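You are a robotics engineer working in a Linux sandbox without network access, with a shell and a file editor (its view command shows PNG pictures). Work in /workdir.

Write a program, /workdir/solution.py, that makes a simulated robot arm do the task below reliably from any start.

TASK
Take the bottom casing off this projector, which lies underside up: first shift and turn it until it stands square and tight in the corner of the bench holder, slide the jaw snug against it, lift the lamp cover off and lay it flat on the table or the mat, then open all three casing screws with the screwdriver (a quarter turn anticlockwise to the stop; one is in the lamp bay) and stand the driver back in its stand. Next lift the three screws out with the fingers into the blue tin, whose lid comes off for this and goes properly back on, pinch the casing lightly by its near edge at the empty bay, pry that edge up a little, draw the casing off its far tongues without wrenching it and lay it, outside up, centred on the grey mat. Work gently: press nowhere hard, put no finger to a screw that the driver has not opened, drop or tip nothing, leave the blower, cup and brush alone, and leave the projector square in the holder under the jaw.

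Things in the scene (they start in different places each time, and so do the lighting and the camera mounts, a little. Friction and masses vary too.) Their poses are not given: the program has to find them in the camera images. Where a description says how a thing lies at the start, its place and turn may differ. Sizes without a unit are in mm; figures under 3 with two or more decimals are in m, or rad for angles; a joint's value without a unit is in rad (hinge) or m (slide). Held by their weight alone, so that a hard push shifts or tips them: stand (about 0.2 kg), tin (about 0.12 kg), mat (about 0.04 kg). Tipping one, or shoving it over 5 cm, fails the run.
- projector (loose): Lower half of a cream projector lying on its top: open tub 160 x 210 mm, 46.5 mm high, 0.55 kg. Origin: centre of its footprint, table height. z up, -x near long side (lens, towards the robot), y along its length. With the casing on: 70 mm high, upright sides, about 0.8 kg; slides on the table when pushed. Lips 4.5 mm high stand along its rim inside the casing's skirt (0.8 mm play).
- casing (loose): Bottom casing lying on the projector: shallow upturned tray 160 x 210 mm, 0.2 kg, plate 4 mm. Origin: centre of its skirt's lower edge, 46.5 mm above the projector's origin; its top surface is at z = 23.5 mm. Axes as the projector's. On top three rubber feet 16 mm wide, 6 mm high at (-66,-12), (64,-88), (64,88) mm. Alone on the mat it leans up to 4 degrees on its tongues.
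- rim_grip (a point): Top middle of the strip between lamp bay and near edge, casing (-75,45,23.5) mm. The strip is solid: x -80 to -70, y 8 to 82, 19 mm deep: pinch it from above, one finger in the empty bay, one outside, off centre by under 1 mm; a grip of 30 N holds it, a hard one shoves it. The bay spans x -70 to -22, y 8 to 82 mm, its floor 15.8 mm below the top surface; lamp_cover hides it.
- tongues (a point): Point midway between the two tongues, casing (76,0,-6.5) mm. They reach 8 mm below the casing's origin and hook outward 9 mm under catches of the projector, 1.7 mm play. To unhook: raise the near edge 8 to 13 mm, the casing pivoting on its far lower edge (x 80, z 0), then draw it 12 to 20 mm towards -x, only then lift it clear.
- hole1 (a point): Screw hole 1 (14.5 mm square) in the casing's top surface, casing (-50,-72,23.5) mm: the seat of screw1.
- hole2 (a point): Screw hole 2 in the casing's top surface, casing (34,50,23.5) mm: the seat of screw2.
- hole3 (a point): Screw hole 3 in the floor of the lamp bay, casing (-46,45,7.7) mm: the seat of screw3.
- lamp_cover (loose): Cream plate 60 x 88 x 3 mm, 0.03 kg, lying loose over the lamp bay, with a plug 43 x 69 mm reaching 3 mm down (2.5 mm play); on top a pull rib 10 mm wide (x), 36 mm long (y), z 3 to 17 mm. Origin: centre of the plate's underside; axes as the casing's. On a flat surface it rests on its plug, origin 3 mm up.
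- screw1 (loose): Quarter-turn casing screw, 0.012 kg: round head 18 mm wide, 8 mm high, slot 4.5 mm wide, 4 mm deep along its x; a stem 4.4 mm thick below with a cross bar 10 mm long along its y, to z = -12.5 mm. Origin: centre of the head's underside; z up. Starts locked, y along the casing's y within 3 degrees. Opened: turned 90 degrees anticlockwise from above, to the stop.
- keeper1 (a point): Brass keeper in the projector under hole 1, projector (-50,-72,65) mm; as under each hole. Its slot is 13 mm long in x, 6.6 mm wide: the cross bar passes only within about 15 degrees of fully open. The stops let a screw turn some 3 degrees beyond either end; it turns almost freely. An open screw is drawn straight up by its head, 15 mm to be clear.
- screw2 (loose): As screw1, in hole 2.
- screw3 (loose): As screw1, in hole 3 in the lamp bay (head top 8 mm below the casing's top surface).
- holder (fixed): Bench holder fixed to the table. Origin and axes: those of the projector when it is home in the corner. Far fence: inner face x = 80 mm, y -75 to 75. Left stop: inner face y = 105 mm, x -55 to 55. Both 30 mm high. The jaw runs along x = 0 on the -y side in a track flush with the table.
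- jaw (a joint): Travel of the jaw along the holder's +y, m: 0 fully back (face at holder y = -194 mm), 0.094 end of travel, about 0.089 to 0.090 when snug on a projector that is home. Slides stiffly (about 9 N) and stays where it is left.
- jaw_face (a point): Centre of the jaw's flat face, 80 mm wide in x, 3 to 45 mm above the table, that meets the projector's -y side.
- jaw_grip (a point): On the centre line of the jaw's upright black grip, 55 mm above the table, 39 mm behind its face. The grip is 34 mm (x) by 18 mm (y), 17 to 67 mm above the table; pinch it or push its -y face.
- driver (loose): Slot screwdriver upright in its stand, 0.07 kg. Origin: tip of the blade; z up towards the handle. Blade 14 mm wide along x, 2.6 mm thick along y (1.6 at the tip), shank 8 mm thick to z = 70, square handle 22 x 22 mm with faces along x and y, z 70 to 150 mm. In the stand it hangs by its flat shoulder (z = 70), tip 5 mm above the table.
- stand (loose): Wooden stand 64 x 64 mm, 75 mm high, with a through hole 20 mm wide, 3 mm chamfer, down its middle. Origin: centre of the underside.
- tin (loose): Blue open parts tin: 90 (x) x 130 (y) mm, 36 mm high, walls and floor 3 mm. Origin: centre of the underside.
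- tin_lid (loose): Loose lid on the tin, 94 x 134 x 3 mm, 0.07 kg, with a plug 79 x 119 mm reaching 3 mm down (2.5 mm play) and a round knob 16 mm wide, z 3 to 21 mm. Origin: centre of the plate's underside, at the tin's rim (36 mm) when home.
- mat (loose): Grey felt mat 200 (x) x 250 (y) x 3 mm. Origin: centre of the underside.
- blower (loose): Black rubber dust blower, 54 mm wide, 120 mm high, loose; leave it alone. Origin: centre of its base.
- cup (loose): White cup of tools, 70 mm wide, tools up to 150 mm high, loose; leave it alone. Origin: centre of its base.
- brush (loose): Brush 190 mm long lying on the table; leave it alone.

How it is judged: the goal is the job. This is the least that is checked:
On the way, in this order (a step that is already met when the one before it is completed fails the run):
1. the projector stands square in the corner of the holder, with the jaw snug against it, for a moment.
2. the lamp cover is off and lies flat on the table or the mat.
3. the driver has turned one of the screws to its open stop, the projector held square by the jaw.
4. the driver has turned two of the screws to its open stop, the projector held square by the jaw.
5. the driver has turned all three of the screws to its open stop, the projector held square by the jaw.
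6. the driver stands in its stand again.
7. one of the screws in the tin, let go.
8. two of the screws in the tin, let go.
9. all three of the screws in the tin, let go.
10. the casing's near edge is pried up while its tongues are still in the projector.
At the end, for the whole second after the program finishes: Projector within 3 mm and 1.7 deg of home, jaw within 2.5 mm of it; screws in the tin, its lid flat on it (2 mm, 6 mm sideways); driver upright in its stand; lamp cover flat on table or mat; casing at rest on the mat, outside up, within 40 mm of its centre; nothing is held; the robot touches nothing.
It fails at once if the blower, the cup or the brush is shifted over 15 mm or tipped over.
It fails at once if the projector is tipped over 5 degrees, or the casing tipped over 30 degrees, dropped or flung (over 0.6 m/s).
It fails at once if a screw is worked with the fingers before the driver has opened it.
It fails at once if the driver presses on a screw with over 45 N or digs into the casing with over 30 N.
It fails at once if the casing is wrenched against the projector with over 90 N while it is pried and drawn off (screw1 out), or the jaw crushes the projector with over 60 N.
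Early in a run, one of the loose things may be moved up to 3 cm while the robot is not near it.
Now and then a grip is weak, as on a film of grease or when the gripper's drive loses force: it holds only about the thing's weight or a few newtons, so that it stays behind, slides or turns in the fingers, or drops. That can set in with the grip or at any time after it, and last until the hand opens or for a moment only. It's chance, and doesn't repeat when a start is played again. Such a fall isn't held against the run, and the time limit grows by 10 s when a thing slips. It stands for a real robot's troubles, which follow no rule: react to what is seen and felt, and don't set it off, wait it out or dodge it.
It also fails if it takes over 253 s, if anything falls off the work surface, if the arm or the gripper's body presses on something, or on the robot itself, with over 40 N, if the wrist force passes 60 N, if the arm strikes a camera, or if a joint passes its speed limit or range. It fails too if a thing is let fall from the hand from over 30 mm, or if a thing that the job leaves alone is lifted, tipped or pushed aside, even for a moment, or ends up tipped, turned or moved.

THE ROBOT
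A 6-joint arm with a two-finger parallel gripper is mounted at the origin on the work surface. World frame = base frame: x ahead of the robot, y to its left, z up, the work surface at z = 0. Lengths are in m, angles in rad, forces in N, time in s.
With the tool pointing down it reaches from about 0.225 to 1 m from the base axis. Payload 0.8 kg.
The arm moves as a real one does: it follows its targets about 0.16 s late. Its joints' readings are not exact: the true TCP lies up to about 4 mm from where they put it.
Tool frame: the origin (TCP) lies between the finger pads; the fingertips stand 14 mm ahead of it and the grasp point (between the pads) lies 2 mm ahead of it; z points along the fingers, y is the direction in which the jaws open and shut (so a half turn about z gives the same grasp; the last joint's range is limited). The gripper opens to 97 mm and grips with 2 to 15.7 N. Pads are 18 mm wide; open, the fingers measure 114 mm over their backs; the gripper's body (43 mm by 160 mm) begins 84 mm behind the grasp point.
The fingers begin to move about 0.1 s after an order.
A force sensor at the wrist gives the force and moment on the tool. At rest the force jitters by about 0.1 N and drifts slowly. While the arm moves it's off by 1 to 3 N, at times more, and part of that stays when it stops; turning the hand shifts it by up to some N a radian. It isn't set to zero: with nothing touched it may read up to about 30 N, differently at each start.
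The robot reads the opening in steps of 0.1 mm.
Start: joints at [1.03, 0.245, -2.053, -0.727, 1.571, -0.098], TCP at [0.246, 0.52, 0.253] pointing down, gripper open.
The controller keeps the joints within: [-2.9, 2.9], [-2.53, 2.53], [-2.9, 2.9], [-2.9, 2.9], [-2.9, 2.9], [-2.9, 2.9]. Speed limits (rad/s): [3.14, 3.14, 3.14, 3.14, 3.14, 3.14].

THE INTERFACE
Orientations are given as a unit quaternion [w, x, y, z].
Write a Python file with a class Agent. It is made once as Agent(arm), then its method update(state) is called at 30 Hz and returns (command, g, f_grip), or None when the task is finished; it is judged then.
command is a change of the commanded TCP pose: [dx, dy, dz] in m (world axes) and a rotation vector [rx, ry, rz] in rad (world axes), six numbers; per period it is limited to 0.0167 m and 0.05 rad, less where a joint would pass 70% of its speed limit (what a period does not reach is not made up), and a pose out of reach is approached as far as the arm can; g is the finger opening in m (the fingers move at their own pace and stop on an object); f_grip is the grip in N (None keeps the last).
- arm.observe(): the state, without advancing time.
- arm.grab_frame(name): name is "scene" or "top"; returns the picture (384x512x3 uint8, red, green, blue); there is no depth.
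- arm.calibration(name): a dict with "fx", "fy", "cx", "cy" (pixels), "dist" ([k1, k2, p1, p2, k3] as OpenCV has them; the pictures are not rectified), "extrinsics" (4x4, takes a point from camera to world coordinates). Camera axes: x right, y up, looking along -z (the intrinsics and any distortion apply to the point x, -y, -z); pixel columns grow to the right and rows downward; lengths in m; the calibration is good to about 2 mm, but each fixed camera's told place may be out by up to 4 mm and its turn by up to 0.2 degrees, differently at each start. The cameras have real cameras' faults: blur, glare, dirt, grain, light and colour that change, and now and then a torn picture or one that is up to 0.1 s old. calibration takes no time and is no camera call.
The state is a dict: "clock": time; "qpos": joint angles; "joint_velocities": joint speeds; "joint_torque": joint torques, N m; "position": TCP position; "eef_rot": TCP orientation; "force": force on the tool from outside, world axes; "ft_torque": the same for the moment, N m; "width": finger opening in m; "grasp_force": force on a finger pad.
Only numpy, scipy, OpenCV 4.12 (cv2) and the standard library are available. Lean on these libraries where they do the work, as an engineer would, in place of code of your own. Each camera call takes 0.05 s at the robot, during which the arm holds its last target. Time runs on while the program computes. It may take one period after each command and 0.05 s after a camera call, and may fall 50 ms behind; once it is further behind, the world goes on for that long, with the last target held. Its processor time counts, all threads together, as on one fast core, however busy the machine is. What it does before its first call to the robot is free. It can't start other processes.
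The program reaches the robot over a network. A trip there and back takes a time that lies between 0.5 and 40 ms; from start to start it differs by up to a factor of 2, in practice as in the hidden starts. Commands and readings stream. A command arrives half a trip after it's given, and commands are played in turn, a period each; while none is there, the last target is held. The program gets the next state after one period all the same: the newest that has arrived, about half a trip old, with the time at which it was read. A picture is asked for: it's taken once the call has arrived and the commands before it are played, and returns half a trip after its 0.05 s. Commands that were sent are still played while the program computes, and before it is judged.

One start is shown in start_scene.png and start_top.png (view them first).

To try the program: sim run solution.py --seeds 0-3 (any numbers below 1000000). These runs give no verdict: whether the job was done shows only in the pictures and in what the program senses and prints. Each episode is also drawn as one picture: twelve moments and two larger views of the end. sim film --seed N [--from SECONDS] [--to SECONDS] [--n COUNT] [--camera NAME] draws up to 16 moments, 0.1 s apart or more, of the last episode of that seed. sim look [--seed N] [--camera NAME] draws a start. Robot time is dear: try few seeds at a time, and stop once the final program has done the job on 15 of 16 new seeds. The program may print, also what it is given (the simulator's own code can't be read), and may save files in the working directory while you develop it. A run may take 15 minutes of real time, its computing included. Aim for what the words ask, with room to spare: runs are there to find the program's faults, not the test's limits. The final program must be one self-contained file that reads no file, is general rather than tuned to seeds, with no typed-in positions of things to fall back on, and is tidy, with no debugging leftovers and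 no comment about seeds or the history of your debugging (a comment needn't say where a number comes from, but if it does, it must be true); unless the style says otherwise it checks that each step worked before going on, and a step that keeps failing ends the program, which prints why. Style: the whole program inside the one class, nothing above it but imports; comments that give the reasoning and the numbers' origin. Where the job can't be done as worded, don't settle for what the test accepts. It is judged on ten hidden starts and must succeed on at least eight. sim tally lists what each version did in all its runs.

```bash
cd /workdir; ls -la; sim --help; which sim; python3 -V; nproc
```

View /workdir/start_scene.png

View /workdir/start_top.png

```text
total 480
drwxr-xr-x  3 agent agent   4096 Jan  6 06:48 .
drwxr-xr-x 23 root  root    4096 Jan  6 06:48 ..
drwxr-xr-x  2 agent agent   4096 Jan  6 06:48 pics
-rw-r--r--  1 agent agent 238944 Jan  1  1970 start_scene.png
-rw-r--r--  1 agent agent 234227 Jan  1  1970 start_top.png
usage: sim [-h] {run,look,film,tally} ...

positional arguments:
  {run,look,film,tally}

options:
  -h, --help            show this help message and exit
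/bin/sim
Python 3.13.15
4
```

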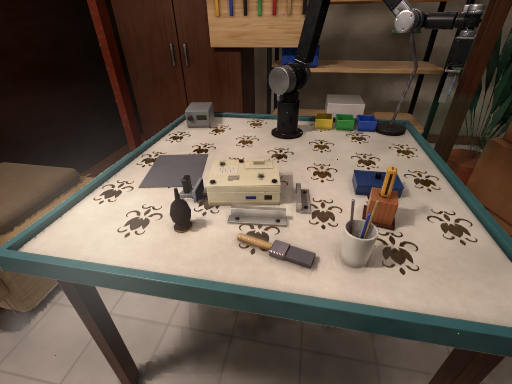

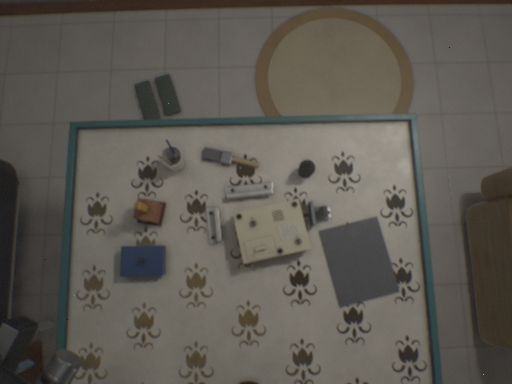

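```bash
cd /workdir; for c in run look film tally; do sim $c --help; done; ls -la pics; python3 -c "
import cv2,scipy,numpy;print(cv2.__version__,scipy.__version__,numpy.__version__)"; pip list 2>/dev/null
```

```bash
cd /workdir; python3 -c "
import cv2
a=cv2.imread('start_top.png')[130:330,100:420];b=cv2.imread('start_scene.png')[110:290,120:440]
import numpy as np
cv2.imwrite('z.png',cv2.resize(np.vstack([a,b]),None,fx=4,fy=4,interpolation=cv2.INTER_CUBIC))"
```

View /workdir/z.png

```text
usage: sim run [-h] [--seeds SEEDS] [--film] program

positional arguments:
  program

options:
  -h, --help     show this help message and exit
  --seeds SEEDS
  --film
usage: sim look [-h] [--seed SEED] [--camera CAMERA]

options:
  -h, --help       show this help message and exit
  --seed SEED
  --camera CAMERA
usage: sim film [-h] [--seed SEED] [--from START] [--to STOP] [--n N]
                [--camera CAMERA]

options:
  -h, --help       show this help message and exit
  --seed SEED
  --from START
  --to STOP
  --n N
  --camera CAMERA
usage: sim tally [-h] [program]

positional arguments:
  program

options:
  -h, --help  show this help message and exit
total 8
drwxr-xr-x 2 agent agent 4096 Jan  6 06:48 .
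drwxr-xr-x 3 agent agent 4096 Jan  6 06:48 ..
4.12.0 1.16.1 2.3.5
```

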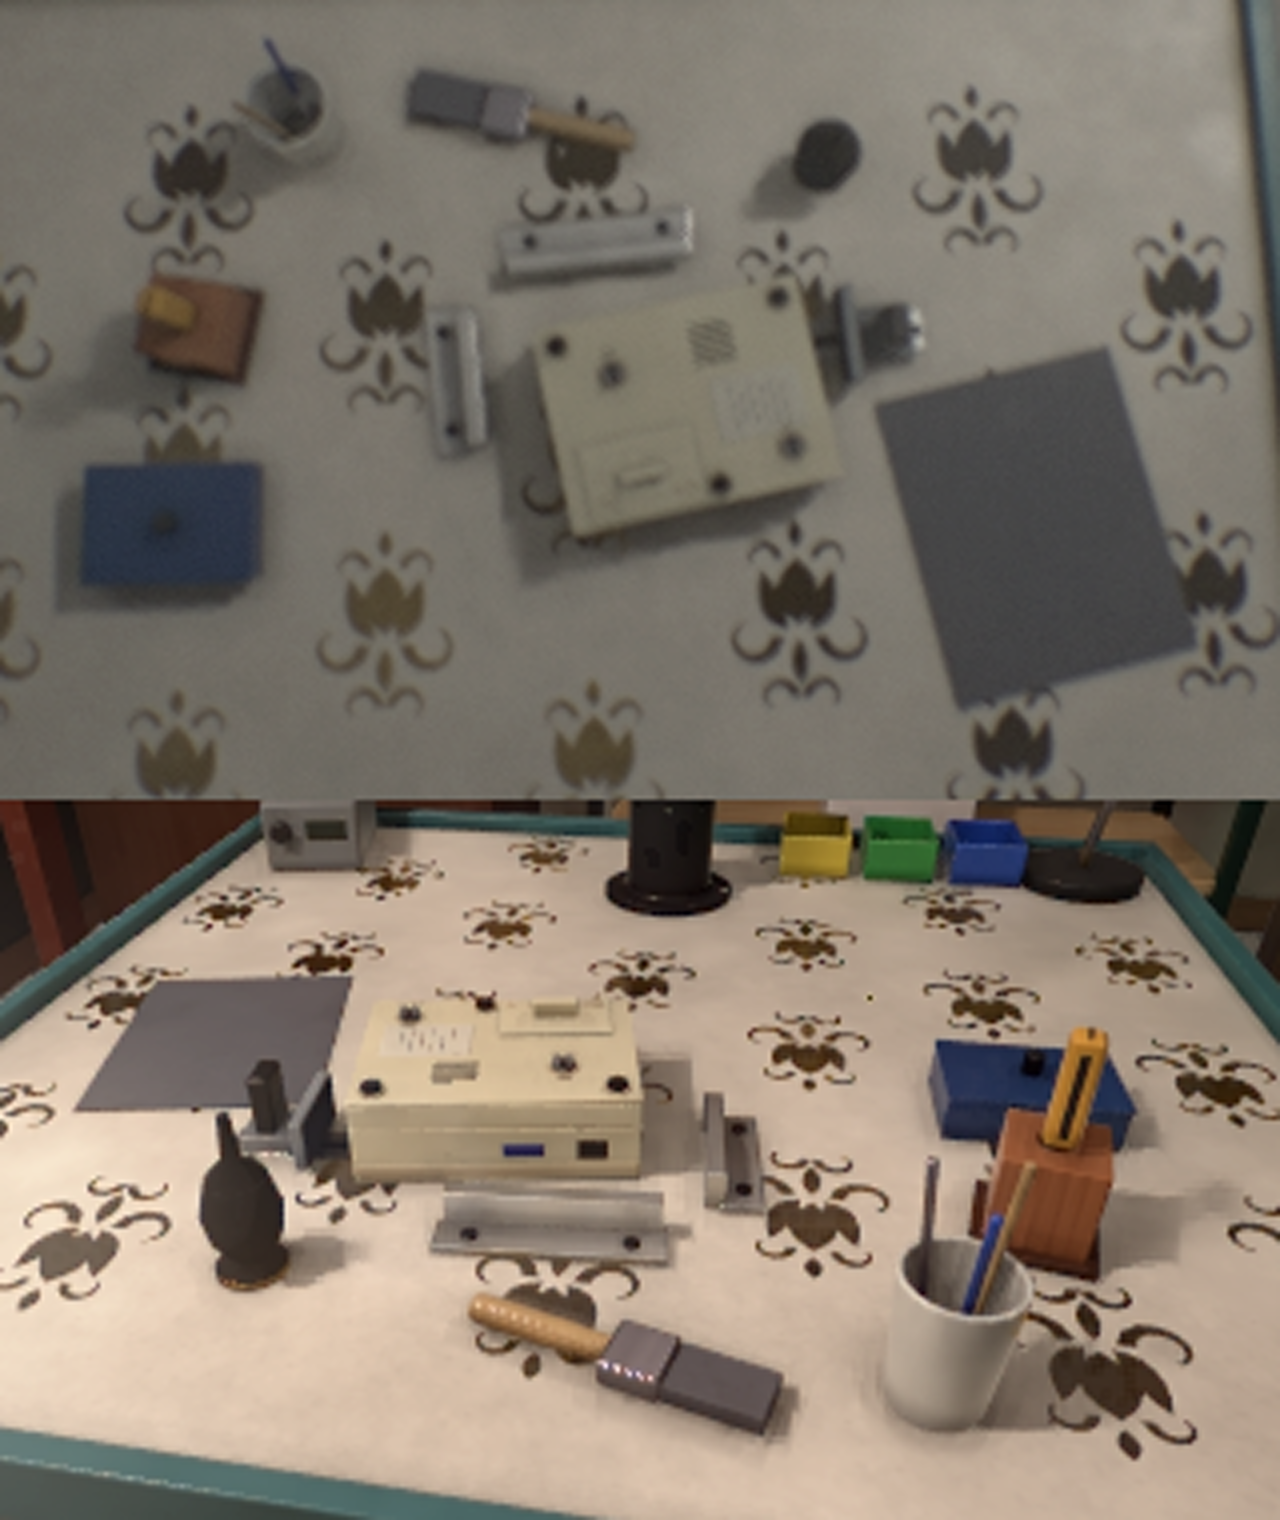

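```bash
cd /workdir; mkdir -p dev data; cat > dev/probe.py <<'E'
import numpy as np, pickle, time, os
class Agent:
    def __init__(s, arm):
        s.arm=arm; s.n=0
    def update(s, st):
        a=s.arm
        d={'cal':{n:a.calibration(n) for n in('top','scene')},'st':st,'top':[],'scene':[]}
        for i in range(5):
            for n in('top','scene'): d[n].append(a.grab_frame(n))
        k=len(os.listdir('/workdir/data'))
        pickle.dump(d,open('/workdir/data/p%d_%d.pkl'%(time.time()*1000,os.getpid()),'wb'))
        print(st, d['cal'], a.observe()['clock'])
        return None
E
time sim run dev/probe.py --seeds 0-1; ls -la data pics
```

```text
seed 0: ran (2.01 s)
  peaks (forces smoothed over 0.04 s; joint_speed as a share of its limit): {'wrist_N': 0.02, 'joint_speed': 0.0}
  printed:
    {'clock': 0.0, 'qpos': array([ 1.02959625,  0.24579148, -2.05319457, -0.72615824,  1.57079902,
           -0.09840912]), 'joint_velocities': array([ 7.22171198e-04, -6.67749340e-05, -1.64136105e-03,  1.46711902e-03,
           -7.21844212e-04,  5.68069333e-05]), 'joint_torque': array([ 7.80978943e-03, -1.83523683e+01,  1.00429944e+01, -1.49705919e+00,
           -7.77966542e-04,  3.70198841e-03]), 'position': array([0.2461259 , 0.51912081, 0.25174629]), 'eef_rot': array([ 4.54815172e-04,  8.45121723e-01,  5.34572953e-01, -9.08225002e-04]), 'force': array([  4.25819323,   7.95737616, -13.31413234]), 'ft_torque': array([ 0.18853684, -0.24385215, -0.08479341]), 'grasp_force': 0.0, 'width': 0.096516} {'top': {'fx': 370.49066666666664, 'fy': 370.3306666666667, 'cx': 255.6653333333333, 'cy': 195.94799999999998, 'dist': array([-7.390e-03, -5.318e-02, -5.800e-04,  2.000e-05,  3.621e-02]), 'extrinsics': array([[-0.00587422,  0.98302469, -0.18337927,  0.42070698],
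           [-0.99998098, -0.00542962,  0.0029265 , -0.02808629],
           [ 0.00188115,  0.18339297,  0.98303788,  1.19268759],
           [ 0.        ,  0.        ,  0.        ,  1.        ]])}, 'scene': {'fx': 269.36888888888893, 'fy': 269.36888888888893, 'cx': 255.5, 'cy': 191.5, 'dist': array([ 0.003 , -0.0001,  0.    ,  0.    ,  0.    ]), 'extrinsics': array([[-0.19282178, -0.57313054,  0.79645536,  1.20354347],
           [ 0.98121618, -0.11748784,  0.15300792,  0.09544774],
           [ 0.00588031,  0.81099814,  0.58501917,  0.49144147],
           [ 0.        ,  0.        ,  0.        ,  1.        ]])}} 0.7
seed 1: ran (1.94 s)
  peaks (forces smoothed over 0.04 s; joint_speed as a share of its limit): {'wrist_N': 0.02, 'joint_speed': 0.0}
  printed:
    {'clock': 0.0, 'qpos': array([ 1.02960051,  0.24579538, -2.05320051, -0.72616248,  1.57080023,
           -0.09839785]), 'joint_velocities': array([-9.23599270e-05,  5.07412702e-04, -1.46763560e-03,  1.90831946e-03,
            1.54474166e-03,  1.08455816e-03]), 'joint_torque': array([ 9.81298920e-03, -1.83644816e+01,  1.00475664e+01, -1.49568734e+00,
            9.42989369e-03,  8.60928000e-03]), 'position': array([0.24612249, 0.51912033, 0.25174199]), 'eef_rot': array([ 4.55543249e-04,  8.45123595e-01,  5.34569987e-01, -9.10997689e-04]), 'force': array([ 1.12230623, -7.74775498, -3.43759342]), 'ft_torque': array([-0.07668479,  0.03689196, -0.09864547]), 'grasp_force': 0.0, 'width': 0.096516} {'top': {'fx': 370.49066666666664, 'fy': 370.3306666666667, 'cx': 255.6653333333333, 'cy': 195.94799999999998, 'dist': array([-7.390e-03, -5.318e-02, -5.800e-04,  2.000e-05,  3.621e-02]), 'extrinsics': array([[-1.98912894e-02,  9.81311504e-01, -1.91395062e-01,
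             4.05674514e-01],
           [-9.99796706e-01, -2.01549663e-02,  5.69216742e-04,
            -1.82687126e-02],
           [-3.29898209e-03,  1.91367475e-01,  9.81512917e-01,
             1.21533498e+00],
           [ 0.00000000e+00,  0.00000000e+00,  0.00000000e+00,
             1.00000000e+00]])}, 'scene': {'fx': 269.36888888888893, 'fy': 269.36888888888893, 'cx': 255.5, 'cy': 191.5, 'dist': array([ 0.003 , -0.0001,  0.    ,  0.    ,  0.    ]), 'extrinsics': array([[-0.14045477, -0.54938714,  0.82367848,  1.20547166],
           [ 0.9900594 , -0.08415663,  0.11269445,  0.07344978],
           [ 0.00740513,  0.83131909,  0.5557461 ,  0.45498232],
           [ 0.        ,  0.        ,  0.        ,  1.        ]])}} 0.6333
2 run
data:
total 11536
drwxr-xr-x 2 agent agent    4096 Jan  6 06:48 .
drwxr-xr-x 5 agent agent    4096 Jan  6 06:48 ..
-rw-r--r-- 1 agent agent 5900112 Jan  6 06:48 p1799218135133_913.pkl
-rw-r--r-- 1 agent agent 5900112 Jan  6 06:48 p1799218136216_912.pkl

pics:
total 8
drwxr-xr-x 2 agent agent 4096 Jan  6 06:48 .
drwxr-xr-x 5 agent agent 4096 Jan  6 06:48 ..

real	0m8.898s
user	0m0.043s
sys	0m0.012s
```

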